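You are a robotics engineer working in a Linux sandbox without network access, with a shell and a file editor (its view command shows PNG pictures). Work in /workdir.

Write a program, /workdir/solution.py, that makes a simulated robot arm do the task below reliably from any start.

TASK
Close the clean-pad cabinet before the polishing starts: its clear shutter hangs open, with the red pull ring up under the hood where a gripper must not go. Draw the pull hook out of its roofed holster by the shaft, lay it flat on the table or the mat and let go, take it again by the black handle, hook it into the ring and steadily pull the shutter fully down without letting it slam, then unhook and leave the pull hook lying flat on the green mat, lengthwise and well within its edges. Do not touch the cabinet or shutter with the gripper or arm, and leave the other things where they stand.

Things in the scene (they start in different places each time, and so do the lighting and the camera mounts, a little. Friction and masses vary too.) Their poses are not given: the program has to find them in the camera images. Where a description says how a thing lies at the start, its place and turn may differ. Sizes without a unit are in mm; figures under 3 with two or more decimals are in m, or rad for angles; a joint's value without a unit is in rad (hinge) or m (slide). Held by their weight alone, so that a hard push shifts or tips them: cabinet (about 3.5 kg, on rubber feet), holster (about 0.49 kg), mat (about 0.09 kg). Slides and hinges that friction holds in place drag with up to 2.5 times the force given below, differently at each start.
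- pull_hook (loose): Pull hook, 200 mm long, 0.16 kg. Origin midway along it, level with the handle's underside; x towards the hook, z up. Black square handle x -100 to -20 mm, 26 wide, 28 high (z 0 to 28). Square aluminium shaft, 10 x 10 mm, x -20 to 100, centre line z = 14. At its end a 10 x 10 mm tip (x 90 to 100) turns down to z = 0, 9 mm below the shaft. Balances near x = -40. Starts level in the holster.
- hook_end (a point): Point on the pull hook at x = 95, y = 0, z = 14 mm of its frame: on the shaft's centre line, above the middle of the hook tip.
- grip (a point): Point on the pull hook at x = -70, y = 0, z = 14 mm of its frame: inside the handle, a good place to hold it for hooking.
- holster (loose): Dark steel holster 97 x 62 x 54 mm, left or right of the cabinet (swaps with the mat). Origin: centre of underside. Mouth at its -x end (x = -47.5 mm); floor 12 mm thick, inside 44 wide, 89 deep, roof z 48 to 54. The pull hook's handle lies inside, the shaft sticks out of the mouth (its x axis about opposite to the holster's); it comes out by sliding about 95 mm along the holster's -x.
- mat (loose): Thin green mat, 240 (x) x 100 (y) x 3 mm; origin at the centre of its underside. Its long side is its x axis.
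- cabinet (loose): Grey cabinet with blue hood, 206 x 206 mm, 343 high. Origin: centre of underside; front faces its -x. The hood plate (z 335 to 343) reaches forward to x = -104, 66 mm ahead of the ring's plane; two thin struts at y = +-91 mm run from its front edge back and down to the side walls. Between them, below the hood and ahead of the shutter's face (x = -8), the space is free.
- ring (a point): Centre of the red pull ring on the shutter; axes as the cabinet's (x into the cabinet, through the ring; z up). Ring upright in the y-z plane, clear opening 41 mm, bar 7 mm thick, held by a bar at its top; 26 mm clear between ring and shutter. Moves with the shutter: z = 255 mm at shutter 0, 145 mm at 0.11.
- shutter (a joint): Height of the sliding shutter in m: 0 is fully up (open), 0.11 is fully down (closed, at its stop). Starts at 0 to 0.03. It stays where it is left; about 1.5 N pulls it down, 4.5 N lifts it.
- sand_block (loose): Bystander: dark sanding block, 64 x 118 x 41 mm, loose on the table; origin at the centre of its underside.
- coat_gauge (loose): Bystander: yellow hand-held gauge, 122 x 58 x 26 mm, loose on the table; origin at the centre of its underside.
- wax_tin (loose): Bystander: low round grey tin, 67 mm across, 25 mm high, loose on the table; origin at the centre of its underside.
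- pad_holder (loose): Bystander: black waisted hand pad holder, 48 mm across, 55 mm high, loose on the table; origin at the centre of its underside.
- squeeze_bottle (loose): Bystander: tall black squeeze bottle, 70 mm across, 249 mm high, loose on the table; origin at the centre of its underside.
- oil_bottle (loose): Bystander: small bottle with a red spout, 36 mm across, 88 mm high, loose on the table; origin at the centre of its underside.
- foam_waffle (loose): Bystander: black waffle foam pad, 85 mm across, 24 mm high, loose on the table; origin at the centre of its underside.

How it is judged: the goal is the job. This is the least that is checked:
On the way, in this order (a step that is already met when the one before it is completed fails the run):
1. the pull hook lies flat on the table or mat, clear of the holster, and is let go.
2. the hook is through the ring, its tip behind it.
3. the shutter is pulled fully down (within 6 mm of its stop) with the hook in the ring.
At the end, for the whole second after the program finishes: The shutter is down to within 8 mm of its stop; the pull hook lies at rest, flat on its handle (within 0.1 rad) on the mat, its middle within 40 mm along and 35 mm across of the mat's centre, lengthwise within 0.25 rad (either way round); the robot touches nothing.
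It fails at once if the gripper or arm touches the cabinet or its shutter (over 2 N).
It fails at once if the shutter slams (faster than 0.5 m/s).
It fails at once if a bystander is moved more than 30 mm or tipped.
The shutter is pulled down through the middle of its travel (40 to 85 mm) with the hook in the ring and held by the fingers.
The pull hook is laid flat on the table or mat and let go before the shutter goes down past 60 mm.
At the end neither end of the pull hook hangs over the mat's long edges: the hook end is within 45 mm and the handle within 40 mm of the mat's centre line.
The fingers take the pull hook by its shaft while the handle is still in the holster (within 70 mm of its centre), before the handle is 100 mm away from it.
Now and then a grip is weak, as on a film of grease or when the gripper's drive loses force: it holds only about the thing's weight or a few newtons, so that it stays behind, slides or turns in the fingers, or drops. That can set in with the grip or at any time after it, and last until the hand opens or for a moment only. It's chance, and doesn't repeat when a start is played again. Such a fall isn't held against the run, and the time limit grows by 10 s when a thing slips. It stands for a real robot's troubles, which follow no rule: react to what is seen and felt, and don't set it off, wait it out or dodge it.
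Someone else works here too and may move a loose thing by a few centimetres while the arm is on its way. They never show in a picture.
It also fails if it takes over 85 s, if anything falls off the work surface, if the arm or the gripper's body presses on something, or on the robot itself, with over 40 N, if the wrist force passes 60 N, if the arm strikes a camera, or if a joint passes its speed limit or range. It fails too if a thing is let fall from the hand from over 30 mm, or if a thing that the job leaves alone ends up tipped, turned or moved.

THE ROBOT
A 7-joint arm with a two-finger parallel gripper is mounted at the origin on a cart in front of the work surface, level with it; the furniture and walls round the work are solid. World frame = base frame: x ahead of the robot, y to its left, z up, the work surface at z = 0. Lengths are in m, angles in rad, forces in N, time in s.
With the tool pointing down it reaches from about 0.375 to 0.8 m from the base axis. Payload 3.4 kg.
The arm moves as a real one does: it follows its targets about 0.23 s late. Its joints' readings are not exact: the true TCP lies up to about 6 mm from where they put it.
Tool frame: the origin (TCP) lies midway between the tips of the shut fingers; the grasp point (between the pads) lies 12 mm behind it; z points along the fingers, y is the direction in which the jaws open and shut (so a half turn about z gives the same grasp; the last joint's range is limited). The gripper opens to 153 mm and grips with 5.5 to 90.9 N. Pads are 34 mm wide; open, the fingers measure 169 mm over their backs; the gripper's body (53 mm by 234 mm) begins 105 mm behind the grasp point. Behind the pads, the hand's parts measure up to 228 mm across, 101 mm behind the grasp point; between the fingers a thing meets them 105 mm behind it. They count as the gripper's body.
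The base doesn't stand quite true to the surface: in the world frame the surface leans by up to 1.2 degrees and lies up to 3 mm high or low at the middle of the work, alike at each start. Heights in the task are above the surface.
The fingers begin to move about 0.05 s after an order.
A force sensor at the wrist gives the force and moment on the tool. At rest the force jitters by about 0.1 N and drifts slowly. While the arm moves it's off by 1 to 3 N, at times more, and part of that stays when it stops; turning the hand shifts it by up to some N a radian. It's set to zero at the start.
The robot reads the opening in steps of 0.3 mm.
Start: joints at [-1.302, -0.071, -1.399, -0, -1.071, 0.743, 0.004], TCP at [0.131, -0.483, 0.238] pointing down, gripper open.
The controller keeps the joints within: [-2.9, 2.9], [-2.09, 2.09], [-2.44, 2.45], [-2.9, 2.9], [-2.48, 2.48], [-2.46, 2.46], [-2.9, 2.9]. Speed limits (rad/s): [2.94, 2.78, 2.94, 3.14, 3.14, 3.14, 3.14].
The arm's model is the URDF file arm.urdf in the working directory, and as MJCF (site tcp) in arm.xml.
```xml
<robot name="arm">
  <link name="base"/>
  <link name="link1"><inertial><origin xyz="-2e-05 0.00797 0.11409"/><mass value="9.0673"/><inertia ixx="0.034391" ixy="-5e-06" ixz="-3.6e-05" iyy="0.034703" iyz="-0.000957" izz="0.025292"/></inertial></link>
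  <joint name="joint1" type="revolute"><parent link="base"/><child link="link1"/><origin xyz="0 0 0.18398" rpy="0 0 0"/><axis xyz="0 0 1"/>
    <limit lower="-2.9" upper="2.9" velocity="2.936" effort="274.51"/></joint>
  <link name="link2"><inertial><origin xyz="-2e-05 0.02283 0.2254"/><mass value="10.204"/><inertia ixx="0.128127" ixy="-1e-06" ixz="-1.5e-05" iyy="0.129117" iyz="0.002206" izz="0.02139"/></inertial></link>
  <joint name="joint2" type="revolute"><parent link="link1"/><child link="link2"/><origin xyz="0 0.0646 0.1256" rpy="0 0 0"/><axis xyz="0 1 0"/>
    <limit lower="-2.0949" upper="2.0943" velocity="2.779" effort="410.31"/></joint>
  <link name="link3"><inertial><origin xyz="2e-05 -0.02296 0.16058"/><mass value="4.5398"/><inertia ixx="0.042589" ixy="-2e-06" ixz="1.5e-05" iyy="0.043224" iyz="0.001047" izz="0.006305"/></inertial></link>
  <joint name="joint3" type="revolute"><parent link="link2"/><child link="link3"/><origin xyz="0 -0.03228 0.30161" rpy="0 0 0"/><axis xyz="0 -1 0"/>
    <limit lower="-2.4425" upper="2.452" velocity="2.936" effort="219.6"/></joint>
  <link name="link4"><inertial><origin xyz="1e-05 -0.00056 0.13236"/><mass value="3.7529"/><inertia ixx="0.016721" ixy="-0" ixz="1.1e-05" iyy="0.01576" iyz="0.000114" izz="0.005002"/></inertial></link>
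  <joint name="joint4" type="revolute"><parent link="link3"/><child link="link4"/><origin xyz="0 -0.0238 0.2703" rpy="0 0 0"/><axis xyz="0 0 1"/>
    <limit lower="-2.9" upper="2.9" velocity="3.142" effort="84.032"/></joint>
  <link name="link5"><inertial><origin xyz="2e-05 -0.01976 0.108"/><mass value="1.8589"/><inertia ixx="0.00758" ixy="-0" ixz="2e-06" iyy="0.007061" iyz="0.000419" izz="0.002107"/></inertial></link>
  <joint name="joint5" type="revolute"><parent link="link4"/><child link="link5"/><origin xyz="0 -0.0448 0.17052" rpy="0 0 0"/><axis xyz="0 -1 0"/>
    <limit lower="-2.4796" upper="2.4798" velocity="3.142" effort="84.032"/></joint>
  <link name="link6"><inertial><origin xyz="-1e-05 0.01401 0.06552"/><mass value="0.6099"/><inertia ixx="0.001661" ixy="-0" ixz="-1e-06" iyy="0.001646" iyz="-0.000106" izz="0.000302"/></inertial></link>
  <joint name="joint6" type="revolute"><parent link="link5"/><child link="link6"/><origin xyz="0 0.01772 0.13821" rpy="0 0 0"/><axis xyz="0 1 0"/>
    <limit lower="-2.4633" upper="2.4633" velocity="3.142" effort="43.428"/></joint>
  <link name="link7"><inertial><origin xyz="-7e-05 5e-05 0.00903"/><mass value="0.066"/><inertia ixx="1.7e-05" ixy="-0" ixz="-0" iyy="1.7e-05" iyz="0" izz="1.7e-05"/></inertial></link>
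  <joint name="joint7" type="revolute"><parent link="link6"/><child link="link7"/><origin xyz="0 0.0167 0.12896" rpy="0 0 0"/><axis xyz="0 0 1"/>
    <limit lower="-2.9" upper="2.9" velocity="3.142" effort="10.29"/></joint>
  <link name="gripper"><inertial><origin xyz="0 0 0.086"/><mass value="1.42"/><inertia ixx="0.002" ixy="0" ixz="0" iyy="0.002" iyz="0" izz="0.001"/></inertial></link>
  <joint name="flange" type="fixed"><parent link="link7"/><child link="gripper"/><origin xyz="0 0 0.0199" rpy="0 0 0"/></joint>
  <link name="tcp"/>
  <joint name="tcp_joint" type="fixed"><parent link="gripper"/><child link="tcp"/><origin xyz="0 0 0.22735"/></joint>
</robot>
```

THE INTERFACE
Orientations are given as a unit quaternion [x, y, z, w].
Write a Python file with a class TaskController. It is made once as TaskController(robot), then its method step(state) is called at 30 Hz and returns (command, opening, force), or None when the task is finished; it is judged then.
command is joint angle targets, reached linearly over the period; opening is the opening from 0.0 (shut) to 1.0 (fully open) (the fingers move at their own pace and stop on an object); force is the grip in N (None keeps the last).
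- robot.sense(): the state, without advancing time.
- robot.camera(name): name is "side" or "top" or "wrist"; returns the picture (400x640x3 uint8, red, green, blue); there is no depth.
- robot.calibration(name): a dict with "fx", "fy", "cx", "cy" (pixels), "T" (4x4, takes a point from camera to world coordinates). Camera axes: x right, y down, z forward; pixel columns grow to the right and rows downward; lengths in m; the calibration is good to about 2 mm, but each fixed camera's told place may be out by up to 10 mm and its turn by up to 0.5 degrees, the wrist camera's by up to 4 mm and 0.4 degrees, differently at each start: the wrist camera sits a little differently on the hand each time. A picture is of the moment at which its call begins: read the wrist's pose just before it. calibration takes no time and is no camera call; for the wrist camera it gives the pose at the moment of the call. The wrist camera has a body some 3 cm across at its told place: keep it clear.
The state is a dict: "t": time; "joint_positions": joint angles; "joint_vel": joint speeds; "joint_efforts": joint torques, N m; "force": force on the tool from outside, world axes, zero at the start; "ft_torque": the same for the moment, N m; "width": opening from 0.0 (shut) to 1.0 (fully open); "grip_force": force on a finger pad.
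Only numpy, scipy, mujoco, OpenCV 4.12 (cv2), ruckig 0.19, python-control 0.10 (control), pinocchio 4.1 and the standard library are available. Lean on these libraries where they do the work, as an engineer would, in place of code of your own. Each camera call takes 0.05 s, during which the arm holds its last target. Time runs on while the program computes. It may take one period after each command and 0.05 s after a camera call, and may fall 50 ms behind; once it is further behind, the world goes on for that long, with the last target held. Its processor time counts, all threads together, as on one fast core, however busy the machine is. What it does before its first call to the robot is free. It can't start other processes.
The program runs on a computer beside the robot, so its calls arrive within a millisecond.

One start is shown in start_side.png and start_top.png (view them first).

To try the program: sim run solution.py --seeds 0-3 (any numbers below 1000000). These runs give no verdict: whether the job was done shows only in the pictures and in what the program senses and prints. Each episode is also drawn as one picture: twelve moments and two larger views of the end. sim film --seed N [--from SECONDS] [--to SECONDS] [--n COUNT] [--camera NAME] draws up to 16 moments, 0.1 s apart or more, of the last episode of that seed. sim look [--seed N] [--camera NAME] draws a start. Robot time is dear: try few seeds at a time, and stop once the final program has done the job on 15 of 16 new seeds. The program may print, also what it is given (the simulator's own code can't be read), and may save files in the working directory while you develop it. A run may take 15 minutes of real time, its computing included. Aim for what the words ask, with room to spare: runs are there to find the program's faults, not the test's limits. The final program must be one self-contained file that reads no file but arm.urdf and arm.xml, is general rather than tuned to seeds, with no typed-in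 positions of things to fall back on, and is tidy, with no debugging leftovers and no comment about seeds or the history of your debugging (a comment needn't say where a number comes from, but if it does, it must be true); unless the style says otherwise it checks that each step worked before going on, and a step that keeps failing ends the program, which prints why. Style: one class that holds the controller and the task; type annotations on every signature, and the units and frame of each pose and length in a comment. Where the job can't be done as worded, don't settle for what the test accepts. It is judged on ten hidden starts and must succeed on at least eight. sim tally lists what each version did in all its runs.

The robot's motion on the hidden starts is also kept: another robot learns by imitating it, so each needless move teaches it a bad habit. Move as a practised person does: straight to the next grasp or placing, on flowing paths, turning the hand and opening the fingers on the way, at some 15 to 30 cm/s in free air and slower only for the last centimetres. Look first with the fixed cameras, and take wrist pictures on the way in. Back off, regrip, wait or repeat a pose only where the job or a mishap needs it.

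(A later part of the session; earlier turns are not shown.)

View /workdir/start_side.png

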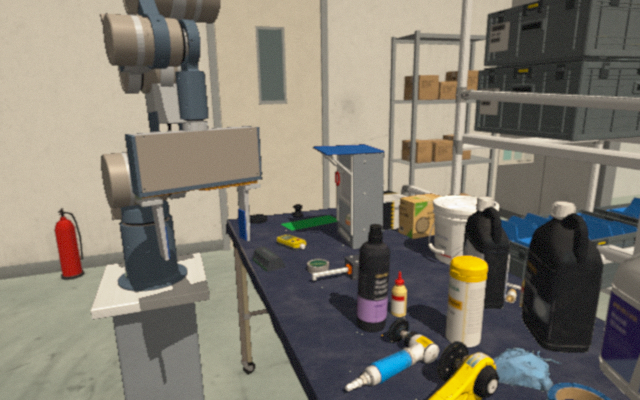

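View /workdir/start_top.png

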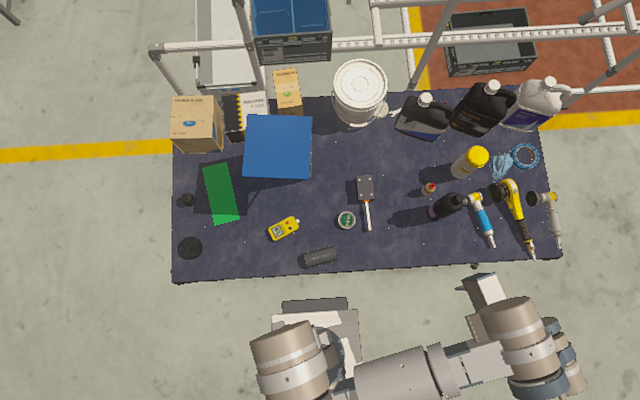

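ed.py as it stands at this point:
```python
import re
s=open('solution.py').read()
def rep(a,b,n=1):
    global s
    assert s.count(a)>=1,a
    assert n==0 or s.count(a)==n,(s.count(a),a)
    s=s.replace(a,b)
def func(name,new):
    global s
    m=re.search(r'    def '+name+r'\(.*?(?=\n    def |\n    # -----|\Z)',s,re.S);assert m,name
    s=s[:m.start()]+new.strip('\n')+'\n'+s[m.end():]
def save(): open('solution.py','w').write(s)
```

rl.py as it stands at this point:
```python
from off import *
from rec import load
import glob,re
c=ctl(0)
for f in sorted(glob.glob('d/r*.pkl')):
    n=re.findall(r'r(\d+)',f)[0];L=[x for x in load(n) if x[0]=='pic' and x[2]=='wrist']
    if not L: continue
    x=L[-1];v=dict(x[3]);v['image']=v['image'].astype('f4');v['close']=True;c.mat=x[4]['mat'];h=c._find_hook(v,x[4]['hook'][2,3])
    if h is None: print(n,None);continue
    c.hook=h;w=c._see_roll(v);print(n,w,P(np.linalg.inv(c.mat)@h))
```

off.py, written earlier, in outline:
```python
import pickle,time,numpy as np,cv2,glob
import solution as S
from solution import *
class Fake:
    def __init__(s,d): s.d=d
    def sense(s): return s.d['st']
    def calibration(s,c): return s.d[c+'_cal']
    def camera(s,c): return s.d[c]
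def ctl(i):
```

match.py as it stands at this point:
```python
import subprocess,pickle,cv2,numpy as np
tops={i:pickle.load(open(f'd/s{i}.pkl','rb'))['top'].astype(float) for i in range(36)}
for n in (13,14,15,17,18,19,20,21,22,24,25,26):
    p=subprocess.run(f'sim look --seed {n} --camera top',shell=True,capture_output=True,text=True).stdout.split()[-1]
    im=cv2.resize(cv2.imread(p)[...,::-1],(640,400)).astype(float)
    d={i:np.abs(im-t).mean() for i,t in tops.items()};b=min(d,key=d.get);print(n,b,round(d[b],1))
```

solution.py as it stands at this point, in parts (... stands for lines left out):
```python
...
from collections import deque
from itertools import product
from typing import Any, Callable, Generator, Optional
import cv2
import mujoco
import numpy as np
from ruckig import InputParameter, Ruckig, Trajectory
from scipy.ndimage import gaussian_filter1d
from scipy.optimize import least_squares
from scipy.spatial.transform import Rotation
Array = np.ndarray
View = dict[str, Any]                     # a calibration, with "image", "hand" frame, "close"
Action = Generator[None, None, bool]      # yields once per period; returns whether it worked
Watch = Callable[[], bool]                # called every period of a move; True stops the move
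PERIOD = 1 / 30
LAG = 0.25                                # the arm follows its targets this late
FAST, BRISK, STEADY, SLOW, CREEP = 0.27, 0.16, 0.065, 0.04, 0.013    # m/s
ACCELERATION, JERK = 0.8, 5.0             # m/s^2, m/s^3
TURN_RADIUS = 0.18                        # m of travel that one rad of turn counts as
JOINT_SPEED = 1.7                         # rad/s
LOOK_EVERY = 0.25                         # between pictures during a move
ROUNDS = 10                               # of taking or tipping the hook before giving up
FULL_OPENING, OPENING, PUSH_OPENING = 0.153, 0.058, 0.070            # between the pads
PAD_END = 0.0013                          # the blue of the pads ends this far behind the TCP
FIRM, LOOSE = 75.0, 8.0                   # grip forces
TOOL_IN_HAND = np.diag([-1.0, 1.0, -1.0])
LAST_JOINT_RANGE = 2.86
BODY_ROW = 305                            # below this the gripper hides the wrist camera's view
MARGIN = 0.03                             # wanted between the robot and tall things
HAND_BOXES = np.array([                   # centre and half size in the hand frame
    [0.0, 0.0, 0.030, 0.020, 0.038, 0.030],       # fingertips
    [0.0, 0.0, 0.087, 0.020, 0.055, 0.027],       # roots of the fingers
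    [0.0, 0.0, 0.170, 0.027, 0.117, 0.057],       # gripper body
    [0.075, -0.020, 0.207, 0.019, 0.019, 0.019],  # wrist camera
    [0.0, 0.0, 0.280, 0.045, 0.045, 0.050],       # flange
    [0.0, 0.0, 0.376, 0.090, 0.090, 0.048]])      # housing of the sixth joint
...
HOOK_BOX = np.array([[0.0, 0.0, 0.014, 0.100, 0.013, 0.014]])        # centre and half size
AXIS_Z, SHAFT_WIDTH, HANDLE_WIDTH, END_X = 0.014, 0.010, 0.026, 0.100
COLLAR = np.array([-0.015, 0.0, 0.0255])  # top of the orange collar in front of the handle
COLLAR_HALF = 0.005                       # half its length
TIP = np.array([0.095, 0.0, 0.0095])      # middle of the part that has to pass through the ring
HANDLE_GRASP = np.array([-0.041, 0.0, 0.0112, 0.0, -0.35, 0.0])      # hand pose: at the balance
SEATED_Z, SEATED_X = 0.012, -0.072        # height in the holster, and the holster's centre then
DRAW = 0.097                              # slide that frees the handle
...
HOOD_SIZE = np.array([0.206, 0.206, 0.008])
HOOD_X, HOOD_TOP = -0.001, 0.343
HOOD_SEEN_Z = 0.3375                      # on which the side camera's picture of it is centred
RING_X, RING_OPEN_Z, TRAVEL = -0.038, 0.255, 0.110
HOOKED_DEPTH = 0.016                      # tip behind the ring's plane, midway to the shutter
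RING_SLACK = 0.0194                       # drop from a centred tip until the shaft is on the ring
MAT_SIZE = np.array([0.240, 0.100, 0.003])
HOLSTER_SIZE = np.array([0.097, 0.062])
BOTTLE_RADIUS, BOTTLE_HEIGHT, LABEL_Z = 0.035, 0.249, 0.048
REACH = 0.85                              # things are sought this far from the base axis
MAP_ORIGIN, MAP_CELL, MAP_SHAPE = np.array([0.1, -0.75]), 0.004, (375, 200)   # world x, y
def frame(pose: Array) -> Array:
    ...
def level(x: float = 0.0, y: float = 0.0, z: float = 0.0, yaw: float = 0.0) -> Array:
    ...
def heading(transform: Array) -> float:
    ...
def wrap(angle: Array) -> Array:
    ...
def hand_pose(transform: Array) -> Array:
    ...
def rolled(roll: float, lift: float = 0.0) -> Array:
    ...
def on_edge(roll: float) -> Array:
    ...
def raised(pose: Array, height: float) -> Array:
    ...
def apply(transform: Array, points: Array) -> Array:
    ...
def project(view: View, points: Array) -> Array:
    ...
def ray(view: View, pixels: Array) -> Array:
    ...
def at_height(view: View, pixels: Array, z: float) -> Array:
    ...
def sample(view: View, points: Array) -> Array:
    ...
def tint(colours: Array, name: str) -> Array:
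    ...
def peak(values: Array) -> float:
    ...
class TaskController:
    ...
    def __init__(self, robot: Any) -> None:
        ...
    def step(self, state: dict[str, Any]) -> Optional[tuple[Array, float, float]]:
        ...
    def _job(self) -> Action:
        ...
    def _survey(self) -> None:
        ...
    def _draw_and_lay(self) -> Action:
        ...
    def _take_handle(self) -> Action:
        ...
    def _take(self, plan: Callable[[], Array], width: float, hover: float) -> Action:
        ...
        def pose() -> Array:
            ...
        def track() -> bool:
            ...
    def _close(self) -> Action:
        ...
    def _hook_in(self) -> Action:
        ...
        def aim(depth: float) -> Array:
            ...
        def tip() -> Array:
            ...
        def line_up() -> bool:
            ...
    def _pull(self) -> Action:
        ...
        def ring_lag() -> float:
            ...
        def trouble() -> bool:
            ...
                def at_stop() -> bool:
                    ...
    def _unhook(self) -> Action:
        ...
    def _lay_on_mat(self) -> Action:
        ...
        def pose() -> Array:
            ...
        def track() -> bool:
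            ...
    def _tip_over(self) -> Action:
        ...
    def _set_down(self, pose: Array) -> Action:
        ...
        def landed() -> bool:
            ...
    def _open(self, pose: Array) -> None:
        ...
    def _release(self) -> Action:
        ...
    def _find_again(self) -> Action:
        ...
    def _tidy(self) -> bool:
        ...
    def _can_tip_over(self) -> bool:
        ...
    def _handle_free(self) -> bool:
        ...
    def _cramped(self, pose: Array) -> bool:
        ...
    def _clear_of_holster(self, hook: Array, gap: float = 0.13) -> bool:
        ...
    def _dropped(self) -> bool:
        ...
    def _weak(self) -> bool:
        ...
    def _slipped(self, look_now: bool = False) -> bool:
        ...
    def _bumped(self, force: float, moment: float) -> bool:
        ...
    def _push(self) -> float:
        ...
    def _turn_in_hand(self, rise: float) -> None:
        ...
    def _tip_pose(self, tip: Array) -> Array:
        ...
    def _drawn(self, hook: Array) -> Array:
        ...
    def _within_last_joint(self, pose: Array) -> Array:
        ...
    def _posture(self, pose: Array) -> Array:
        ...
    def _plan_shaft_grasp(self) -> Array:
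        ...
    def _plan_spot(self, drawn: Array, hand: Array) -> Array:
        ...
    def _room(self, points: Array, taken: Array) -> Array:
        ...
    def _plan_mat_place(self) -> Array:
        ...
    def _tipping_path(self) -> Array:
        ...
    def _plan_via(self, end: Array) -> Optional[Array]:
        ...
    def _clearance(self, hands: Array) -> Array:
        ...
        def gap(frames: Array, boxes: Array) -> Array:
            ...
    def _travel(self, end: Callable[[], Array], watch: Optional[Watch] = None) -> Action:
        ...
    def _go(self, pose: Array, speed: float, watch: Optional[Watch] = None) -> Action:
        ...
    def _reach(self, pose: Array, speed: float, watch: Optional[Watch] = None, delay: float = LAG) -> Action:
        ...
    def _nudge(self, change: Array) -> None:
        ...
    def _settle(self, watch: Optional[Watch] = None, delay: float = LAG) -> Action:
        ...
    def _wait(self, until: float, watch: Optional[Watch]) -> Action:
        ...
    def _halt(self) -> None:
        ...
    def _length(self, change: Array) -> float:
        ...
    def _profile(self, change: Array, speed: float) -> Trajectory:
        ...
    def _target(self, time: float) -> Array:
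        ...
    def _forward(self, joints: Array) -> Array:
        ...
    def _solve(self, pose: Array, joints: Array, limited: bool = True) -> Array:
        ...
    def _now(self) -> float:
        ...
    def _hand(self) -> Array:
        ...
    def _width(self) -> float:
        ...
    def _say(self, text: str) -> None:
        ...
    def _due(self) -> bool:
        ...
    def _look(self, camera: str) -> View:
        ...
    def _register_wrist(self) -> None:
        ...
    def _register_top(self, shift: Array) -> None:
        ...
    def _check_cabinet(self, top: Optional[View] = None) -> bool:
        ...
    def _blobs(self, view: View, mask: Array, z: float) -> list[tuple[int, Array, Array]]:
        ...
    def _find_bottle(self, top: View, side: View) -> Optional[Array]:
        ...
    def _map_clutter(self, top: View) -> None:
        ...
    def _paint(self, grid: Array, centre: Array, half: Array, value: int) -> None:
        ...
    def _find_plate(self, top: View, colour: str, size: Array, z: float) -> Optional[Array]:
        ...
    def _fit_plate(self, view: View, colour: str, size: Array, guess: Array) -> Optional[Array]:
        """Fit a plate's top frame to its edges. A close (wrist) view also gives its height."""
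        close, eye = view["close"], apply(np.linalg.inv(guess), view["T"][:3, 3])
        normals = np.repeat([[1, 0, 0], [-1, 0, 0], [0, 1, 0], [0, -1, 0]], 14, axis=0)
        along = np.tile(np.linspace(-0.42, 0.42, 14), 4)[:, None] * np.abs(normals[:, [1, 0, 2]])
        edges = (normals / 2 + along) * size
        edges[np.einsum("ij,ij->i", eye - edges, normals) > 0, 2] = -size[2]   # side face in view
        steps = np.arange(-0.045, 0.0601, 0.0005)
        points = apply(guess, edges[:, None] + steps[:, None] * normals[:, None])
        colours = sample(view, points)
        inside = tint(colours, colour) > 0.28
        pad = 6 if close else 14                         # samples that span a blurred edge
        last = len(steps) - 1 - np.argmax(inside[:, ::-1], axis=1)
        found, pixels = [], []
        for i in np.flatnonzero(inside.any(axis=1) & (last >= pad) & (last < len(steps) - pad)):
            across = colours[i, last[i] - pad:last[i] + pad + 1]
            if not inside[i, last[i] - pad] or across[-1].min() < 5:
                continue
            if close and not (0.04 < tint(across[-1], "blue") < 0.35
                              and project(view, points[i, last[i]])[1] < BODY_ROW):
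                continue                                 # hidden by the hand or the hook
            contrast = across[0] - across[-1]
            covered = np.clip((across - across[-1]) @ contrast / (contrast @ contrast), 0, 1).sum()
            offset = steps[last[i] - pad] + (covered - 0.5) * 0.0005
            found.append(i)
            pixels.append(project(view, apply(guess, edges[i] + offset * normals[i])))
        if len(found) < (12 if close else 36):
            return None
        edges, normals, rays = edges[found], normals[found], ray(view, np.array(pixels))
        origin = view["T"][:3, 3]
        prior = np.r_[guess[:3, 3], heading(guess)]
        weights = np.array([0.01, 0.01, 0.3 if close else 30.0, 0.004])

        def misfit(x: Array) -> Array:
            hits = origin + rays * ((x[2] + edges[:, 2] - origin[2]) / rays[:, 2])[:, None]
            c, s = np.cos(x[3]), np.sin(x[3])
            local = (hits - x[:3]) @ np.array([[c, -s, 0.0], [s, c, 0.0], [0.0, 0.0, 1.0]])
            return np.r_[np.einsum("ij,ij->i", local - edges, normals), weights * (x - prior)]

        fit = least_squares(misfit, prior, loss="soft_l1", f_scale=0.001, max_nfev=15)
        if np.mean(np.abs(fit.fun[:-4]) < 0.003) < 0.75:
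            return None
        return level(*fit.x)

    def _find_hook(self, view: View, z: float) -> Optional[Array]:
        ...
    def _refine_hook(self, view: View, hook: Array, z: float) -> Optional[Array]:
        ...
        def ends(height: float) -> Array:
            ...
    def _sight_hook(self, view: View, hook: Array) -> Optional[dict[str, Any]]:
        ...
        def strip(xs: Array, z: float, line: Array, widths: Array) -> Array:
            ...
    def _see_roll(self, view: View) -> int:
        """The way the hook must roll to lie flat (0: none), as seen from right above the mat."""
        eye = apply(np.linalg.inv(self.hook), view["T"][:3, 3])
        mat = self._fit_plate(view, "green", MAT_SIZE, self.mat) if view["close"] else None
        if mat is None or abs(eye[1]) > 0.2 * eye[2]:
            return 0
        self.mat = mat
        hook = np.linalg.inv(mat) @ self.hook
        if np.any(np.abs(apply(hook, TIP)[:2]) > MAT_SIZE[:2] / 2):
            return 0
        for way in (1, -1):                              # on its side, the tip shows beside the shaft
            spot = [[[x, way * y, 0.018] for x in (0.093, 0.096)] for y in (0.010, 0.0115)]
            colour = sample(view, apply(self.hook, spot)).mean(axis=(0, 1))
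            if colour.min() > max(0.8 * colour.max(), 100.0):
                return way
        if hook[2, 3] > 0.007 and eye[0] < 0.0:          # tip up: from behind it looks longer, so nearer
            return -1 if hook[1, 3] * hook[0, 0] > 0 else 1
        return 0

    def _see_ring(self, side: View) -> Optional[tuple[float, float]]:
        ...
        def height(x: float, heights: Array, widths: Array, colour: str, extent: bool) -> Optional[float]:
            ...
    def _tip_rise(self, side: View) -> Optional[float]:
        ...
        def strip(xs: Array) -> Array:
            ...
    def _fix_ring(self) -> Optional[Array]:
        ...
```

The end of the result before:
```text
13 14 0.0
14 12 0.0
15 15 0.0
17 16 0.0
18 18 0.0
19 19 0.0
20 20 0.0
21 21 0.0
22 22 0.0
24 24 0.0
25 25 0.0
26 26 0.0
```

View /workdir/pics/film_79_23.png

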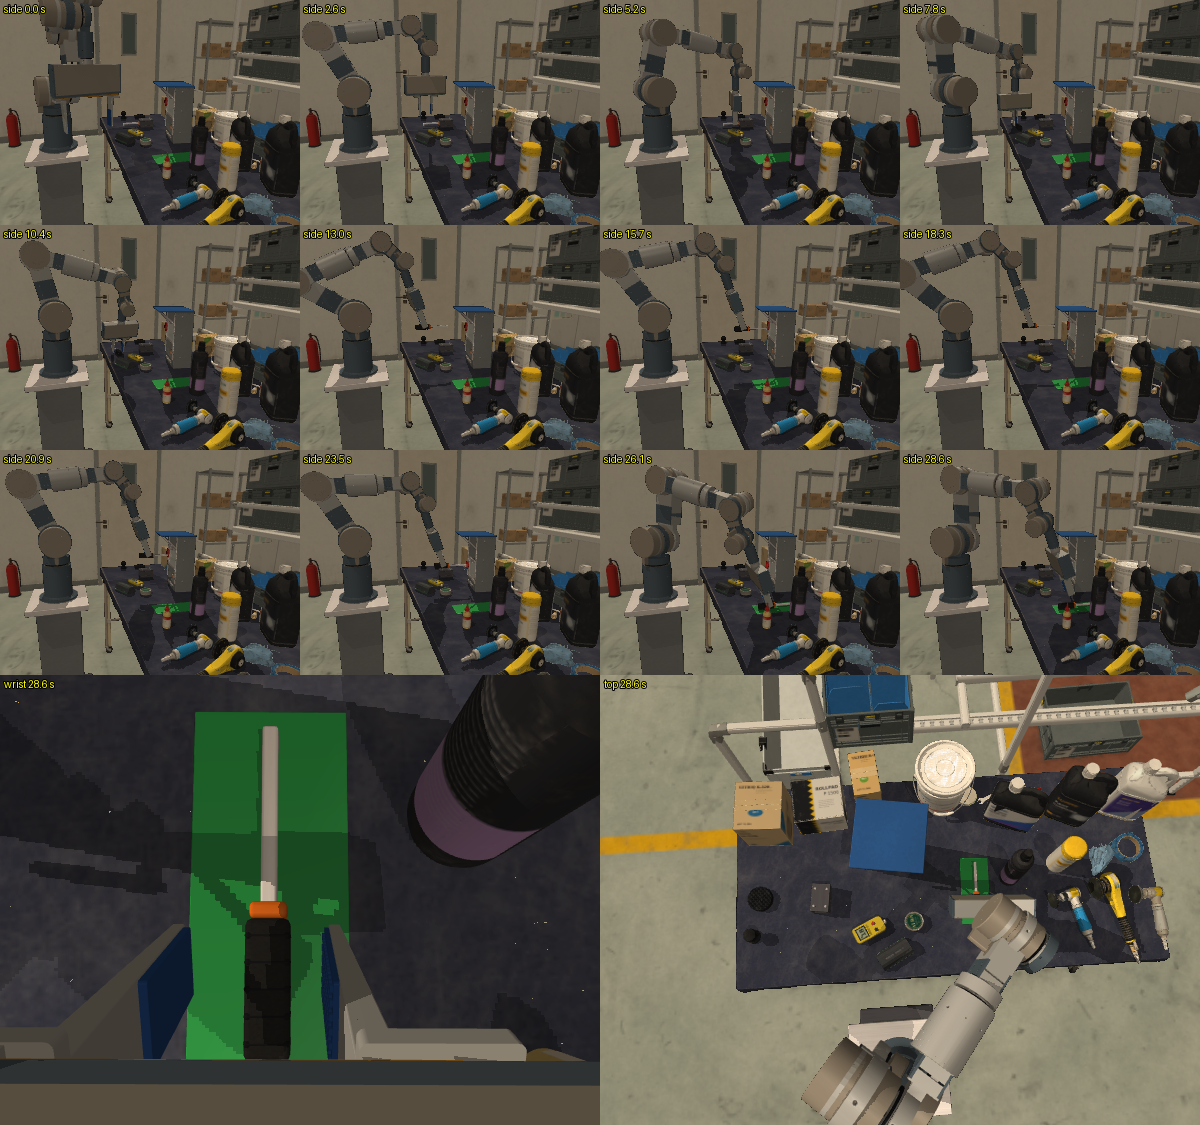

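```bash
cd /workdir && cat > e14.py <<'EOF'
from ed import *
rep("> MAT_SIZE[:2] / 2):\n            return 0","> MAT_SIZE[:2] / 2 - [0.0, 0.014]):\n            return 0")
rep("max(0.8 * colour.max(), 100.0)","max(0.8 * colour.max(), 50.0)")
save()
EOF
python3 e14.py; python3 rl.py | grep -v " 0 \["; mkdir -p L; for n in $(seq 300 369); do p=$(sim look --seed $n --camera top | awk '{print $NF}'); cp $p L/t$n.png; done
cat > st.py <<'EOF'
from off import *
D=[pickle.load(open(f'd/s{i}.pkl','rb')) for i in range(36)]
orb=cv2.SIFT_create(1500);ref=D[0];g0=cv2.cvtColor(ref['top'],cv2.COLOR_RGB2GRAY);k0,d0=orb.detectAndCompute(g0,None)
def H(im):
    k,d=orb.detectAndCompute(cv2.cvtColor(im,cv2.COLOR_RGB2GRAY),None);m=[a for a,b in cv2.BFMatcher().knnMatch(d0,d,2) if a.distance<.75*b.distance]
    A=cv2.findHomography(np.float32([k0[x.queryIdx].pt for x in m]),np.float32([k[x.trainIdx].pt for x in m]),cv2.RANSAC,3)[0]
    return cv2.perspectiveTransform(np.float32([[[200,120],[200,260],[500,120],[500,260]]]),A)[0]
Hs=[H(d['top']) for d in D]
for n in range(300,370):
    im=cv2.imread(f'L/t{n}.png')[...,::-1].copy();h=H(im);i=int(np.argmin([np.std(h-x,axis=0).sum()+.1*np.abs(h-x).mean() for x in Hs]))
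    c=ctl(i);c.robot.d['top']=im;v=c._look('top')
    hk=c._find_hook(v,SEATED_Z);m=c._find_plate(v,'green',MAT_SIZE,.003);b=c._find_plate(v,'blue',HOOD_SIZE,HOOD_TOP)
    lab=c._blobs(v,tint(cv2.blur(v["image"], (3, 3)), "purple") > 0.06,LABEL_Z)[:3]
    print(n,*[None if x is None else P(x) for x in (hk,m,b)],[(a,(p[:2]*1e3).round().tolist()) for a,p,_ in lab])
EOF
python3 st.py
```

```text
21525454 -1 [ 0.7 -0.6  2.   0.6]
21526299 None
300 [ 531.   230.1   12.  -177.2] [ 595.9 -306.9    3.    -1.6] [676.5 -47.4 343.   -6.6] [(113, [541.0, -464.0]), (10, [463.0, -502.0])]
301 [570.2 229.2  12.  170.6] [ 668.7 -340.     3.    -0.1] [ 726.6 -106.2  343.     8.9] [(139, [475.0, -484.0]), (10, [606.0, -496.0]), (5, [714.0, -274.0])]
302 [ 485.2 -387.7   12.  -175. ] [579.7 221.2   3.   11.1] [652.5 -68.8 343.    1.4] [(108, [535.0, -454.0]), (14, [521.0, -504.0]), (10, [457.0, -525.0])]
303 [ 497.5  189.2   12.  -172.6] [ 592.3 -380.3    3.    -6.6] [647.  -90.3 343.   -5.2] [(69, [573.0, -467.0]), (51, [538.0, -490.0]), (11, [432.0, -469.0])]
304 [ 493.4 -315.6   12.   167.4] [567.  186.6   3.  -11.8] [661.7 -32.9 343.    2.6] [(122, [515.0, -422.0]), (11, [424.0, -509.0]), (2, [498.0, -299.0])]
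305 [465.4 270.3  12.  179.2] None None [(114, [387.0, -414.0]), (48, [733.0, -403.0]), (12, [608.0, -433.0])]
306 [463.3 288.1  12.  166.8] [ 575.5 -270.5    3.    10.2] [613.4 -36.8 343.    8.3] [(67, [418.0, -407.0]), (8, [592.0, -514.0]), (1, [587.0, -469.0])]
307 [ 538.9  195.1   12.  -171.2] [ 607.  -349.5    3.     9.2] [695.9 -39.3 343.    9.3] [(96, [618.0, -441.0]), (10, [504.0, -503.0]), (2, [546.0, 180.0])]
308 [ 501.5 -383.5   12.  -175. ] [591.2 205.    3.   -2.1] [664.9 -72.3 343.    0.3] [(154, [604.0, -487.0]), (11, [462.0, -473.0]), (9, [457.0, 191.0])]
309 [ 569.1 -300.2   12.   175. ] [667.4 235.    3.    6. ] [706.3 -74.2 343.    3.3] [(66, [591.0, -458.0]), (51, [626.0, -435.0]), (12, [616.0, -474.0])]
310 [ 537.9 -363.7   12.  -173.6] [607.2 194.    3.    0.4] [699.2 -17.8 343.    5.1] [(126, [438.0, -436.0]), (12, [591.0, -470.0]), (4, [603.0, 243.0])]
311 [ 499.4 -252.6   12.   168.4] [567.5 253.3   3.   10.8] [640.7  -0.2 343.    4.6] [(120, [564.0, -422.0]), (9, [443.0, -472.0]), (3, [567.0, -439.0])]
312 [483.5 338.3  12.  179.4] [ 529.6 -268.2    3.    -3.4] [613.8   6.9 343.  -11. ] [(129, [435.0, -485.0]), (13, [582.0, -489.0]), (7, [457.0, -509.0])]
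313 [ 507.6  311.6   12.  -179.2] [ 593.7 -261.4    3.    -6.5] [681.   18.8 343.   -2.7] [(70, [465.0, -457.0]), (61, [499.0, -433.0]), (13, [601.0, -515.0])]
314 [ 476.1 -331.7   12.   173.6] [587.  237.4   3.    3.8] [662.4 -33.  343.    0.8] [(109, [394.0, -435.0]), (12, [559.0, -448.0]), (6, [430.0, -463.0])]
315 [ 571.4 -266.9   12.  -174.9] [610.  271.5   3.    6.7] [700.9  39.9 343.    5.4] [(96, [642.0, -456.0]), (40, [617.0, -495.0]), (10, [473.0, -511.0])]
316 [ 525.2 -305.1   12.  -171.2] [594.9 269.9   3.   10.3] [710.4 -79.2 343.    1. ] [(101, [468.0, -472.0]), (16, [499.0, -490.0]), (14, [631.0, -506.0])]
317 [533.6 264.8  12.  174.2] [ 561.1 -320.7    3.    -9.3] [680.2 -63.5 343.    7.2] [(68, [505.0, -418.0]), (7, [404.0, -476.0]), (4, [476.0, -243.0])]
318 [ 496.9 -271.5   12.  -179.2] [567.9 289.1   3.    4.7] None [(75, [435.0, -486.0]), (15, [574.0, -498.0]), (2, [538.0, -479.0])]
319 [ 566.   311.5   12.  -178.6] [ 610.9 -233.7    3.     9.5] [677.8  82.4 343.   -4.8] [(112, [517.0, -408.0]), (17, [500.0, -452.0]), (13, [628.0, -434.0])]
320 [ 533.7 -324.8   12.  -176.3] [614.4 288.9   3.    9.6] [710.7   2.  343.    2.4] [(118, [423.0, -466.0]), (14, [454.0, -481.0]), (12, [658.0, -513.0])]
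321 [474.1 217.8  12.  168.8] [ 537.3 -350.     3.    -3.1] [627.5 -60.3 343.    4.2] [(118, [419.0, -457.0]), (12, [573.0, -511.0]), (10, [556.0, -286.0])]
322 [ 482.4 -288.1   12.   177.4] [566.3 318.    3.    9.4] [623.3   1.7 343.   -7. ] [(76, [429.0, -438.0]), (32, [390.0, -462.0]), (8, [592.0, -482.0])]
323 [ 517.7  235.2   12.  -172.6] [ 574.2 -292.3    3.    -9.8] [666.    1.7 343.    4.8] [(148, [461.0, -457.0]), (14, [641.0, -522.0]), (9, [536.0, -223.0])]
324 [ 502.3 -160.4   12.  -172.3] [595.2 415.9   3.   -4.6] [629.7 113.9 343.   -5.1] [(119, [409.0, -499.0]), (11, [542.0, -472.0]), (6, [460.0, 409.0])]
325 [578.5 306.2  12.  176.6] [ 631.1 -282.7    3.    -9.5] [725.6   5.1 343.    2.7] [(107, [626.0, -436.0]), (12, [518.0, -505.0]), (1, [680.0, -441.0])]
326 [ 545.   274.4   12.  -178.6] [ 614.9 -259.9    3.    -4. ] [675.8   8.5 343.   10.4] [(150, [576.0, -473.0]), (11, [586.0, -502.0]), (11, [469.0, -472.0])]
327 [ 493.  -261.4   12.  -177.8] [547.1 348.8   3.    4.7] None [(131, [449.0, -432.0]), (14, [605.0, -459.0]), (3, [460.0, -459.0])]
328 [ 565.  -265.8   12.  -169.5] None [711.3   8.9 343.    4.8] [(138, [582.0, -460.0]), (14, [513.0, -493.0]), (12, [629.0, -477.0])]
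329 [ 535.4 -303.    12.  -171.2] [591.6 237.8   3.   -0. ] [677.9 -49.2 343.   10.9] [(130, [387.0, -489.0]), (8, [536.0, -535.0]), (2, [497.0, -512.0])]
330 [446.5 305.5  12.  172.4] [ 559.7 -286.1    3.   -10.5] [643.2  54.4 343.   -4.7] [(137, [585.0, -449.0]), (9, [439.0, -503.0]), (6, [544.0, -220.0])]
331 [ 476.6  227.8   12.  -179.2] [ 575.9 -322.2    3.    -7.7] [630.1 -66.4 343.   -4.5] [(112, [418.0, -432.0]), (14, [586.0, -499.0]), (11, [452.0, -443.0])]
332 [ 480.8 -391.6   12.   169. ] [568.3 184.7   3.   -9.5] [623.1 -92.4 343.    2.5] [(103, [575.0, -474.0]), (15, [448.0, -503.0]), (6, [551.0, -508.0])]
333 [ 528.9  202.1   12.  -175.9] [ 597.8 -316.4    3.     8.3] [673.  -22.9 343.    6.8] [(75, [584.0, -467.0]), (2, [442.0, -480.0]), (1, [447.0, -473.0])]
334 [ 524.9 -388.2   12.  -167.9] [579.3 217.2   3.    3.3] [ 671.2 -102.4  343.    -4.2] [(86, [486.0, -444.0]), (16, [631.0, -510.0]), (3, [460.0, -480.0])]
335 [ 499.4 -330.4   12.   173.6] [538.2 229.1   3.   -2.7] [620.1 -58.6 343.   -4.5] [(155, [553.0, -426.0]), (11, [559.0, -461.0]), (10, [465.0, -495.0])]
336 [512.1 179.4  12.  168. ] [ 575.1 -371.8    3.     5.1] None [(93, [432.0, -474.0]), (39, [404.0, -509.0]), (13, [571.0, -509.0])]
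337 [ 550.   189.9   12.  -171.8] [ 636.5 -328.5    3.     9.8] [684.3 -80.6 343.    9. ] [(51, [501.0, -477.0]), (26, [464.0, -501.0]), (8, [597.0, -546.0])]
338 [ 537.8 -343.2   12.   168. ] [596.2 236.    3.   10.1] [675.6 -12.7 343.    2.3] [(118, [464.0, -428.0]), (14, [611.0, -512.0]), (9, [480.0, -449.0])]
339 [ 459.5 -232.5   12.  -178.8] [545.6 316.2   3.   -4.9] [616.4  81.4 343.    7.3] [(110, [512.0, -420.0]), (11, [417.0, -496.0]), (2, [386.0, -466.0])]
340 [500.6 183.3  12.  170.6] [ 584.4 -384.     3.    -0.6] [ 650.2 -110.   343.     3.7] [(67, [428.0, -474.0]), (4, [637.0, -533.0]), (1, [506.0, 189.0])]
341 [ 520.5 -298.2   12.  -171. ] [591.  319.1   3.    2.2] [695.    1.7 343.    9.5] [(101, [475.0, -475.0]), (16, [662.0, -522.0]), (8, [445.0, -506.0])]
342 [ 551.2 -272.4   12.   171.2] [600.3 269.6   3.    9.3] [695.3 -27.3 343.   -8.9] [(135, [442.0, -521.0]), (17, [674.0, -509.0]), (12, [453.0, -544.0])]
343 [ 472.1 -359.5   12.   170.2] [523.1 198.6   3.    0.4] [ 639.9 -122.2  343.    -9.3] [(81, [603.0, -473.0]), (65, [576.0, -505.0]), (12, [443.0, -534.0])]
344 [575.7 316.4  12.  175.8] [ 650.6 -249.6    3.     0.7] [714.3 -10.9 343.   -2.7] [(130, [605.0, -467.0]), (13, [542.0, -509.0]), (6, [633.0, -490.0])]
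345 [ 554.3 -364.9   12.  -175.2] [610.1 206.9   3.  -10.4] [ 689.7 -117.5  343.    -6.7] [(161, [449.0, -433.0]), (13, [627.0, -519.0]), (7, [462.0, -453.0])]
346 [ 518.1 -204.4   12.  -169.8] [611.6 381.1   3.   -1.3] [654.4  95.5 343.   -8.9] [(126, [607.0, -443.0]), (10, [454.0, -451.0]), (6, [609.0, -473.0])]
347 [ 464.1 -313.4   12.   171. ] [499.7 241.4   3.   -2.1] [574.2 -56.7 343.   -7.1] [(147, [470.0, -478.0]), (8, [393.0, -426.0]), (3, [372.0, 266.0])]
348 [ 555.1  227.5   12.  -179.4] [ 600.6 -358.4    3.     0.3] [686.9 -56.8 343.    1.2] [(147, [408.0, -414.0]), (13, [577.0, -534.0]), (3, [660.0, -293.0])]
349 [ 518.7  258.3   12.  -171.2] [ 603.3 -298.7    3.     7.5] [675.6 -17.6 343.   -6.5] [(132, [413.0, -449.0]), (13, [431.0, -473.0]), (8, [605.0, -469.0])]
350 [491.9 294.8  12.  166.2] [ 553.7 -287.     3.    -3.4] [644.8 -32.9 343.    3.6] [(159, [404.0, -479.0]), (13, [480.0, -220.0]), (11, [499.0, -467.0])]
351 [ 519.5  271.7   12.  -174. ] [ 601.2 -334.8    3.    -5. ] [689.7 -31.5 343.    0.6] [(58, [448.0, -486.0]), (10, [636.0, -483.0]), (1, [525.0, 254.0])]
352 [ 538.8  226.8   12.  -176. ] [ 646.5 -316.5    3.    -4.8] [687.8 -25.6 343.    3.7] [(66, [478.0, -495.0]), (6, [618.0, -505.0])]
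353 [ 544.1 -319.4   12.  -170.4] [571.5 256.1   3.   -4.6] [677.4 -54.2 343.    5.6] [(125, [460.0, -421.0]), (13, [566.0, -476.0]), (2, [562.0, -434.0])]
354 [ 514.5 -298.1   12.  -177.3] [574.7 282.6   3.   10.8] [644.2 -46.9 343.   11.1] [(132, [449.0, -441.0]), (11, [560.0, -477.0]), (5, [465.0, -464.0])]
355 [565.8 324.8  12.  167.4] [ 597.9 -290.6    3.     4.4] [673.3  29.2 343.   -0.9] [(46, [572.0, -455.0]), (13, [501.0, -501.0]), (5, [615.0, -443.0])]
356 [514.2 374.7  12.  168.3] [ 559.  -151.4    3.     2.7] [632.7  92.9 343.   -5.3] [(125, [450.0, -440.0]), (9, [581.0, -501.0]), (7, [580.0, -91.0])]
357 [ 495.3 -321.6   12.   174.8] [553.2 266.4   3.   -9.6] [647.2 -52.7 343.   12.1] [(79, [448.0, -404.0]), (18, [623.0, -506.0]), (2, [584.0, -488.0])]
358 [ 510.   242.4   12.  -178. ] [ 549.7 -313.8    3.    -1.7] [630.8 -11.9 343.    3.8] [(42, [593.0, -432.0]), (34, [554.0, -457.0]), (3, [418.0, -296.0])]
359 [ 567.4  291.7   12.  -180. ] [ 650.3 -283.8    3.    -3.7] None [(86, [465.0, -443.0]), (35, [509.0, -435.0]), (15, [490.0, -459.0])]
360 [568.5 247.8  12.  176.8] [ 625.5 -356.6    3.    -3.4] [730.6 -22.6 343.    3.1] [(71, [462.0, -445.0]), (8, [609.0, -473.0]), (1, [572.0, 251.0])]
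361 [564.7 349.3  12.  170.8] [ 637.3 -175.1    3.     4.9] [710.7  70.6 343.   -6.8] [(123, [412.0, -457.0]), (14, [644.0, -451.0]), (3, [628.0, -410.0])]
362 [ 507.1  270.7   12.  -172. ] [ 580.5 -257.8    3.    -1.1] [635.2  18.4 343.   -9.3] [(169, [590.0, -449.0]), (15, [446.0, -233.0]), (13, [483.0, -194.0])]
363 [ 589.2  230.3   12.  -172.3] [ 647.5 -334.3    3.    -0.5] [739.8  -4.9 343.  -10.4] [(150, [648.0, -458.0]), (14, [513.0, -524.0]), (6, [689.0, -270.0])]
364 [ 519.6 -173.1   12.   172.3] None None [(103, [574.0, -442.0]), (18, [617.0, -432.0]), (13, [609.0, -456.0])]
365 [606.7 282.3  12.  171.2] [ 657.9 -318.     3.    -1.1] [735.8   8.1 343.   -7. ] [(114, [471.0, -414.0]), (12, [728.0, -256.0]), (6, [610.0, -435.0])]
366 [ 551.9  227.4   12.  -170.6] [ 640.6 -314.7    3.     3.5] [674.  -31.8 343.   -0.3] [(124, [488.0, -462.0]), (17, [621.0, -505.0]), (3, [493.0, -489.0])]
367 [ 555.9  329.8   12.  -170.6] [ 637.8 -217.3    3.    11.8] [683.6  97.9 343.    2. ] [(95, [560.0, -412.0]), (12, [496.0, -559.0]), (6, [541.0, -450.0])]
368 [ 542.4 -370.7   12.  -175.8] [660.3 246.1   3.  -14.5] [694.4 -64.3 343.   -3.6] [(151, [457.0, -468.0]), (11, [581.0, -494.0]), (3, [492.0, -482.0])]
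369 [417.3 276.6  12.  166.6] [ 497.8 -279.9    3.    -3.3] [602.4 -12.6 343.   -6.6] [(40, [553.0, -397.0]), (19, [519.0, -427.0]), (10, [455.0, -495.0])]
```

```bash
cd /workdir && cat > st2.py <<'EOF'
from off import *
for n in (305,318,327,328,336,359,364):
    im=cv2.imread(f'L/t{n}.png')[...,::-1].copy();ok=[]
    for i in range(36):
        c=ctl(i);c.robot.d['top']=im;v=c._look('top')
        ok.append((c._find_plate(v,'green',MAT_SIZE,.003) is not None,c._find_plate(v,'blue',HOOD_SIZE,HOOD_TOP) is not None))
    print(n,np.sum(ok,0))
o=S.least_squares;R=[]
def ls(*a,**k):
    r=o(*a,**k);R.append((len(r.fun)-4,np.percentile(np.abs(r.fun[:-4]),75)*1e3));return r
S.least_squares=ls
for i in range(36): ctl(i)._survey()
R=np.array(R);print('own calibration: fewest edges',R[:,0].min(),'worst 75% residual mm',R[:,1].max())
EOF
python3 st2.py
```

```text
305 [29 21]
318 [33 17]
327 [32 10]
328 [23 33]
336 [29 17]
359 [26 18]
364 [19 23]
own calibration: fewest edges 52.0 worst 75% residual mm 2.9089687998068645
```

```bash
cd /workdir && cat > st3.py <<'EOF'
from off import *
np.set_printoptions(precision=1)
o=S.least_squares;R=[]
def ls(*a,**k):
    r=o(*a,**k);R.append(r.fun[:-4]*1e3);return r
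S.least_squares=ls
for i in range(36):
    R.clear();ctl(i)._survey()
    print(i,*[(len(r),round(float(np.percentile(abs(r),75)),1),np.array([np.median(x) for x in np.array_split(r,4)])) for r in R])
EOF
python3 st3.py
```

```text
0 (56, 0.6, array([-0.2, -0.3, -0.2, -0.1])) (55, 1.4, array([-1.5, -1.3, -0.4, -0.4]))
1 (56, 0.9, array([0.5, 0.7, 0.5, 0.3])) (55, 1.1, array([-1.4, -0.8, -0.5, -0.5]))
2 (56, 1.2, array([-0.9, -1.1, -0.7, -0.6])) (56, 1.9, array([-1.9, -1.7, -1.2, -1.2]))
3 (56, 1.4, array([-1.2, -1.4, -0.5, -0.5])) (56, 2.9, array([-3. , -2.8, -1.9, -1.7]))
4 (56, 0.6, array([-0.1, -0. ,  0. , -0.2])) (56, 1.0, array([-1.3, -1. , -0.3, -0.3]))
5 (56, 1.0, array([0.3, 0.8, 0. , 0.4])) (56, 1.4, array([-1.4, -0.9, -0.8, -0.6]))
6 (56, 0.7, array([-0.2, -0.2,  0.3,  0.1])) (56, 2.1, array([-2.2, -1.6, -1.5, -1.5]))
7 (56, 0.7, array([-0.2, -0.1, -0.2, -0.3])) (56, 1.1, array([-1.3, -0.9, -0.6, -0.5]))
8 (56, 0.8, array([0.8, 0.8, 0.5, 0.4])) (53, 1.1, array([-1.4, -1. , -0.1, -0.3]))
9 (56, 0.9, array([-0.5, -0.4, -0.1, -0.4])) (56, 1.6, array([-1.6, -1.1, -1.1, -0.7]))
10 (56, 0.8, array([0.4, 0.5, 0.3, 0.3])) (56, 1.3, array([-1.2, -1.3, -1. , -0.9]))
11 (56, 0.7, array([0.1, 0.1, 0.4, 0.5])) (56, 2.2, array([-2.3, -2.1, -0.9, -0.9]))
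12 (56, 1.3, array([1. , 1.2, 0.2, 0.6])) (55, 1.3, array([-1.6, -1.1, -0.5, -0.6]))
13 (56, 0.6, array([-0.4, -0.4, -0.7, -0.6])) (55, 1.6, array([-2.7, -0.9, -0.8, -1. ]))
14 (56, 0.8, array([ 0.3,  0.6, -0.1,  0. ])) (56, 0.7, array([-0.4, -0.1, -0.1, -0.1]))
15 (56, 1.0, array([0.5, 0.5, 0.2, 0.4])) (56, 1.7, array([-1.8, -1.5, -0.6, -0.7]))
16 (56, 0.7, array([-0.2, -0.4,  0.1,  0.3])) (56, 2.2, array([-2.5, -2.2, -1.4, -1.3]))
17 (56, 0.7, array([-0. ,  0.2, -0.2, -0.1])) (56, 1.2, array([-1.2, -1.2, -0.7, -0.4]))
18 (56, 0.7, array([-0.5, -0.3, -0.1, -0. ])) (54, 2.5, array([-3.1, -1.8, -1.8, -1.6]))
19 (56, 0.9, array([0.3, 0.4, 0.2, 0.2])) (56, 2.0, array([-2.2, -1.6, -1.1, -1.3]))
20 (56, 1.0, array([0.7, 0.7, 0.7, 0.5])) (56, 0.8, array([-0.6, -0.7, -0.1, -0.1]))
21 (56, 1.9, array([1.4, 1.8, 0.7, 0.9])) (56, 0.8, array([-0.5, -0.6,  0.6,  0.4]))
22 (56, 0.9, array([1. , 0.8, 0.4, 0.4])) (56, 1.2, array([-1.3, -1. , -0.6, -0.8]))
23 (56, 0.6, array([-0.1, -0.2, -0.3, -0.2])) (56, 1.5, array([-1.8, -1.4, -0.5, -0.6]))
24 (56, 1.1, array([-1.1, -0.9, -0.7, -0.5])) (56, 2.1, array([-2. , -2.2, -1.2, -1.6]))
25 (56, 1.1, array([-1. , -1.2, -0.4, -0.5])) (56, 2.9, array([-3. , -2.9, -1.7, -1.7]))
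26 (56, 0.7, array([0. , 0.1, 0.3, 0.1])) (56, 2.2, array([-2.3, -2.2, -1.1, -0.9]))
27 (56, 0.7, array([-0.1, -0.3,  0.2,  0.2])) (56, 1.4, array([-1.3, -1.2, -0.7, -0.8]))
28 (56, 0.8, array([-0.2, -0.2, -0.5, -0.5])) (55, 1.7, array([-1.7, -1.7, -0.7, -0.5]))
29 (56, 1.5, array([-1.6, -1.4, -0.7, -0.6])) (56, 2.3, array([-2.7, -2.1, -1.7, -1.8]))
30 (56, 0.8, array([-0.4, -0.5,  0. ,  0. ])) (56, 2.4, array([-2.4, -2.5, -1.7, -1.7]))
31 (56, 0.9, array([ 0. ,  0.4, -0.1, -0. ])) (56, 1.6, array([-1.5, -1.5, -0.3, -0.3]))
32 (56, 1.1, array([0.9, 0.8, 0.4, 0.8])) (54, 1.4, array([-1.9, -1. , -0.7, -0.6]))
33 (56, 1.2, array([0.8, 1. , 0.4, 0.3])) (56, 1.3, array([-1.1, -1. , -1.3, -0.6]))
34 (56, 0.9, array([0.3, 0.5, 0.1, 0.5])) (56, 1.6, array([-1.6, -1.6, -0.8, -1.1]))
35 (56, 0.5, array([ 0. , -0. ,  0.4,  0.4])) (52, 1.1, array([-1.4, -1. , -0.2, -0.2]))
```

```bash
cd /workdir && cat > e15.py <<'EOF'
from ed import *
rep('''        prior = np.r_[guess[:3, 3], heading(guess)]
        weights = np.array([0.01, 0.01, 0.3 if close else 30.0, 0.004])
''','''        prior = np.r_[guess[:3, 3], heading(guess), 0.0]         # x, y, z, yaw, swell of all edges
        weights = np.array([0.01, 0.01, 0.3, 0.004, 30.0] if close else [0.01, 0.01, 30.0, 0.004, 0.3])
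''')
rep("local - edges, normals), weights","local - edges, normals) - x[4], weights")
rep('''        if np.mean(np.abs(fit.fun[:-4]) < 0.003) < 0.75:
            return None
        return level(*fit.x)''','''        if np.mean(np.abs(fit.fun[:-5]) < 0.004) < 0.75 or abs(fit.x[4]) > 0.008:
            return None
        return level(*fit.x[:4])''')
save()
EOF
python3 off.py > o0.txt; python3 e15.py; python3 off.py > o1.txt; sed -i 's/:-4/:-5/' st3.py; python3 st3.py | cut -c1-120 | sort -k9 | tail -36 | awk '{print}' | head -12; python3 st.py | grep -c None; paste <(cut -c1-85 o0.txt | sed 's/.*cab//') <(cut -c1-85 o1.txt| sed 's/.*cab//') | head -36; python3 rl.py
```

```text
8 (56, 0.3, array([ 0.2,  0.2, -0.1, -0.3])) (53, 1.0, array([-0.8, -0.7,  0.4,  0.1]))
18 (56, 0.7, array([-0.3, -0.2,  0. ,  0.1])) (54, 0.7, array([-0.5, -0.2,  0.5,  0.2]))
32 (56, 0.8, array([ 0.2,  0.1, -0.2,  0.1])) (54, 0.8, array([-0.7, -0.2,  0.6,  0.3]))
12 (56, 0.8, array([ 0.3,  0.4, -0.5, -0.2])) (55, 0.8, array([-0.5, -0.4,  0.4,  0.4]))
28 (56, 0.7, array([ 0.1,  0.2, -0.1, -0.2])) (55, 0.9, array([-0.6, -0.6,  0.6,  0.4]))
33 (56, 0.8, array([ 0.2,  0.4, -0.1, -0.4])) (56, 0.4, array([-0.1, -0.1, -0.1,  0.2]))
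7 (56, 0.7, array([-0. ,  0.1, -0.1, -0.1])) (56, 0.5, array([-0.3, -0.3,  0.2,  0.2]))
10 (56, 0.6, array([ 0.1,  0.1, -0.1, -0.1])) (56, 0.6, array([-0.1, -0.2,  0.1,  0.1]))
27 (56, 0.7, array([-0. , -0.2,  0.2,  0.2])) (56, 0.6, array([-0.3, -0.3,  0.2,  0.2]))
17 (56, 0.7, array([-0. ,  0.2, -0.2, -0.1])) (56, 0.6, array([-0.3, -0.4,  0.3,  0.3]))
22 (56, 0.5, array([ 0.4,  0.2, -0.2, -0.2])) (56, 0.6, array([-0.5, -0.2,  0.2,  0.1]))
21 (56, 1.0, array([ 0.2,  0.4, -0.3, -0.5])) (56, 0.8, array([-0.4, -0.5,  0.7,  0.5]))
0
 [ 676.7 -113.    -0.   -11.4] sh 17.0 bot [ 	 [ 676.7 -113.1   -0.   -11.7] sh 17.0 bot [ 
 [706.8 -83.6  -0.    4.6] sh 25.2 bot [ 478.	 [706.6 -83.6   0.    4.6] sh 25.2 bot [ 478.
 [690.   -2.9  -0.   10. ] sh 13.3 bot [ 587. -49	 [689.9  -2.8  -0.   10. ] sh 13.3 bot [ 587. -49
 [685.4 -39.1  -0.  -10.2] sh 27.8 bot [ 606. -47	 [685.4 -39.1  -0.  -10.2] sh 27.8 bot [ 606. -47
 [ 628.1 -102.    -0.    -9.4] sh 20.0 bot [ 577.	 [ 628.  -102.     0.    -9.5] sh 20.0 bot [ 577.
 [695.3 -41.3  -0.   -3. ] sh 6.2 bot [ 510. 	 [695.1 -41.3   0.   -3. ] sh 6.2 bot [ 510. 
 [685.1 -86.9  -0.   -5. ] sh 14.8 bot [ 598.	 [684.9 -86.9  -0.   -5.1] sh 14.8 bot [ 598.
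 [685.3  -6.3  -0.   -6.1] sh 25.6 bot [ 421.	 [685.2  -6.4   0.   -6.2] sh 25.6 bot [ 421.
 [688.6  89.7  -0.    6.5] sh 19.0 bot [ 596.	 [688.4  89.7   0.    6.5] sh 19.0 bot [ 596.
 [715.1  24.7  -0.   -8.4] sh 21.9 bot [ 445.	 [715.   24.6   0.   -8.5] sh 21.9 bot [ 445.
 [681.3  -6.6  -0.    5.9] sh 22.8 bot [ 459	 [681.3  -6.6  -0.    5.8] sh 22.8 bot [ 459
 [627.8 -48.5  -0.  -10.9] sh 15.0 bot [ 559	 [627.8 -48.5  -0.  -11. ] sh 15.0 bot [ 559
 [635.7  47.4  -0.  -10.1] sh 7.5 bot [ 595.	 [635.5  47.5   0.  -10.2] sh 7.5 bot [ 595.
 [692.5  32.   -0.   -8. ] sh 29.3 bot [ 450. -5	 [692.   32.1   0.   -8. ] sh 29.3 bot [ 450. -5
 [712.   11.2  -0.   -6. ] sh 5.2 bot [ 469. -44	 [712.   11.2   0.   -6. ] sh 5.2 bot [ 469. -44
 [705.9  45.6  -0.  -10.4] sh 7.0 bot [ 558.	 [705.9  45.6   0.  -10.7] sh 7.0 bot [ 558.
 [674.8 -21.8  -0.   -3.3] sh 19.8 bot [ 629	 [674.8 -21.9  -0.   -3.4] sh 19.8 bot [ 629
 [659.   22.6  -0.   -3.6] sh 6.4 bot [ 608.	 [658.9  22.5  -0.   -3.7] sh 6.4 bot [ 608.
 [670.5 -17.8  -0.   -9.9] sh 20.6 bot [ 576	 [669.9 -18.   -0.  -10. ] sh 20.7 bot [ 576
 [706.   51.7  -0.   -9.8] sh 14.6 bot [ 439	 [705.8  51.7   0.  -10.1] sh 14.6 bot [ 439
 [657.1  -9.6  -0.    0.7] sh -0.8 bot [ 555	 [657.1  -9.6   0.    0.7] sh -0.8 bot [ 555
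 [727.2 -23.2  -0.   -9.7] sh 6.9 bot [ 437.	 [727.2 -23.2   0.   -9.7] sh 6.9 bot [ 437.
 [694.8 -77.6  -0.    3. ] sh 4.4 bot [ 502.	 [694.7 -77.5   0.    2.9] sh 4.4 bot [ 502.
 [654.9 -48.8  -0.   -9.4] sh 20.6 bot [ 612. -4	 [654.7 -48.8   0.   -9.5] sh 20.6 bot [ 612. -4
 [638.   12.9  -0.    0.4] sh 11.4 bot [ 459. -4	 [638.   13.   -0.    0.3] sh 11.4 bot [ 459. -4
 [655.9 -95.   -0.   -2.7] sh 24.1 bot [ 593	 [655.9 -95.   -0.   -2.8] sh 24.1 bot [ 593
 [695.5  52.8  -0.    4.5] sh 26.5 bot [ 565	 [695.5  52.6   0.    4.5] sh 26.6 bot [ 565
 [694.9 -60.   -0.   -3.9] sh 8.1 bot [ 649. -45	 [694.9 -60.   -0.   -4. ] sh 8.4 bot [ 649. -45
 [700.3   0.7  -0.  -10.5] sh 15.9 bot [ 470	 [700.3   0.5   0.  -10.5] sh 15.9 bot [ 470
 [632.    2.9  -0.   -5.1] sh 12.7 bot [ 443. -4	 [631.9   2.9  -0.   -5.1] sh 12.4 bot [ 443. -4
 [665.8 -93.3  -0.    2.5] sh 21.4 bot [ 591	 [665.7 -93.2  -0.    2.4] sh 21.4 bot [ 591
 [726.2 -15.5  -0.   -0.9] sh 11.4 bot [ 603. -4	 [726.2 -15.6  -0.   -0.9] sh 11.4 bot [ 603. -4
 [688.2  -9.3  -0.   -4.3] sh 6.4 bot [ 458.	 [687.9  -9.4  -0.   -4.4] sh 6.4 bot [ 458.
 [ 627.2 -100.3   -0.    10.1] sh 17.6 bot [	 [ 627.1 -100.5    0.    10.1] sh 17.6 bot [
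 [675.4 -57.   -0.    3.3] sh 3.5 bot [ 462.	 [675.4 -57.   -0.    3.3] sh 3.5 bot [ 462.
 [681.   27.9  -0.   -5.9] sh 0.7 bot [ 599.	 [680.8  27.9  -0.   -6. ] sh 0.7 bot [ 599.
0 0 [-1.   0.1  1.4  0.2]
20719492 0 [ 1.4 -0.3  1.6 -0.2]
20719626 0 [ 1.5  0.6  1.4 -0.1]
20820509 0 [-11.4  17.8   2.1   0.3]
21029913 0 [ 0.6 -0.2  2.8 -0.4]
21029915 0 [ 1.7  1.6  1.8 -0.6]
21029920 0 [ 0.1 -0.3  1.3 -0.3]
21108802 0 [ 0.9  0.8  2.3 -0.1]
21108932 0 [ 0.9 -1.4  2.8 -0.1]
21113394 0 [ 0.7  1.1  2.  -0.2]
21114250 0 [1.4 0.2 2.7 0.3]
21331831 0 [ 0.4  1.   2.3 -0.2]
21332266 0 [ 0.9 -0.2  2.2  0.2]
21333264 0 [0.7 0.5 2.3 0.2]
21334331 0 [2.1 0.9 1.5 0. ]
21525454 -1 [ 0.7 -0.6  2.   0.6]
21526299 None
21527530 0 [0.5 0.6 2.4 0.1]
21528105 0 [1.2 0.7 1.9 0.1]
21768207 0 [-132.3 -337.1   -2.7  -63.8]
21768949 0 [0.7 1.1 2.2 0. ]
22031776 0 [ 1.   1.1  1.7 -0.2]
22210467 0 [ 0.8 -0.7  0.8  0. ]
22316627 0 [ 0.9 -0.7  1.1 -0.3]
```

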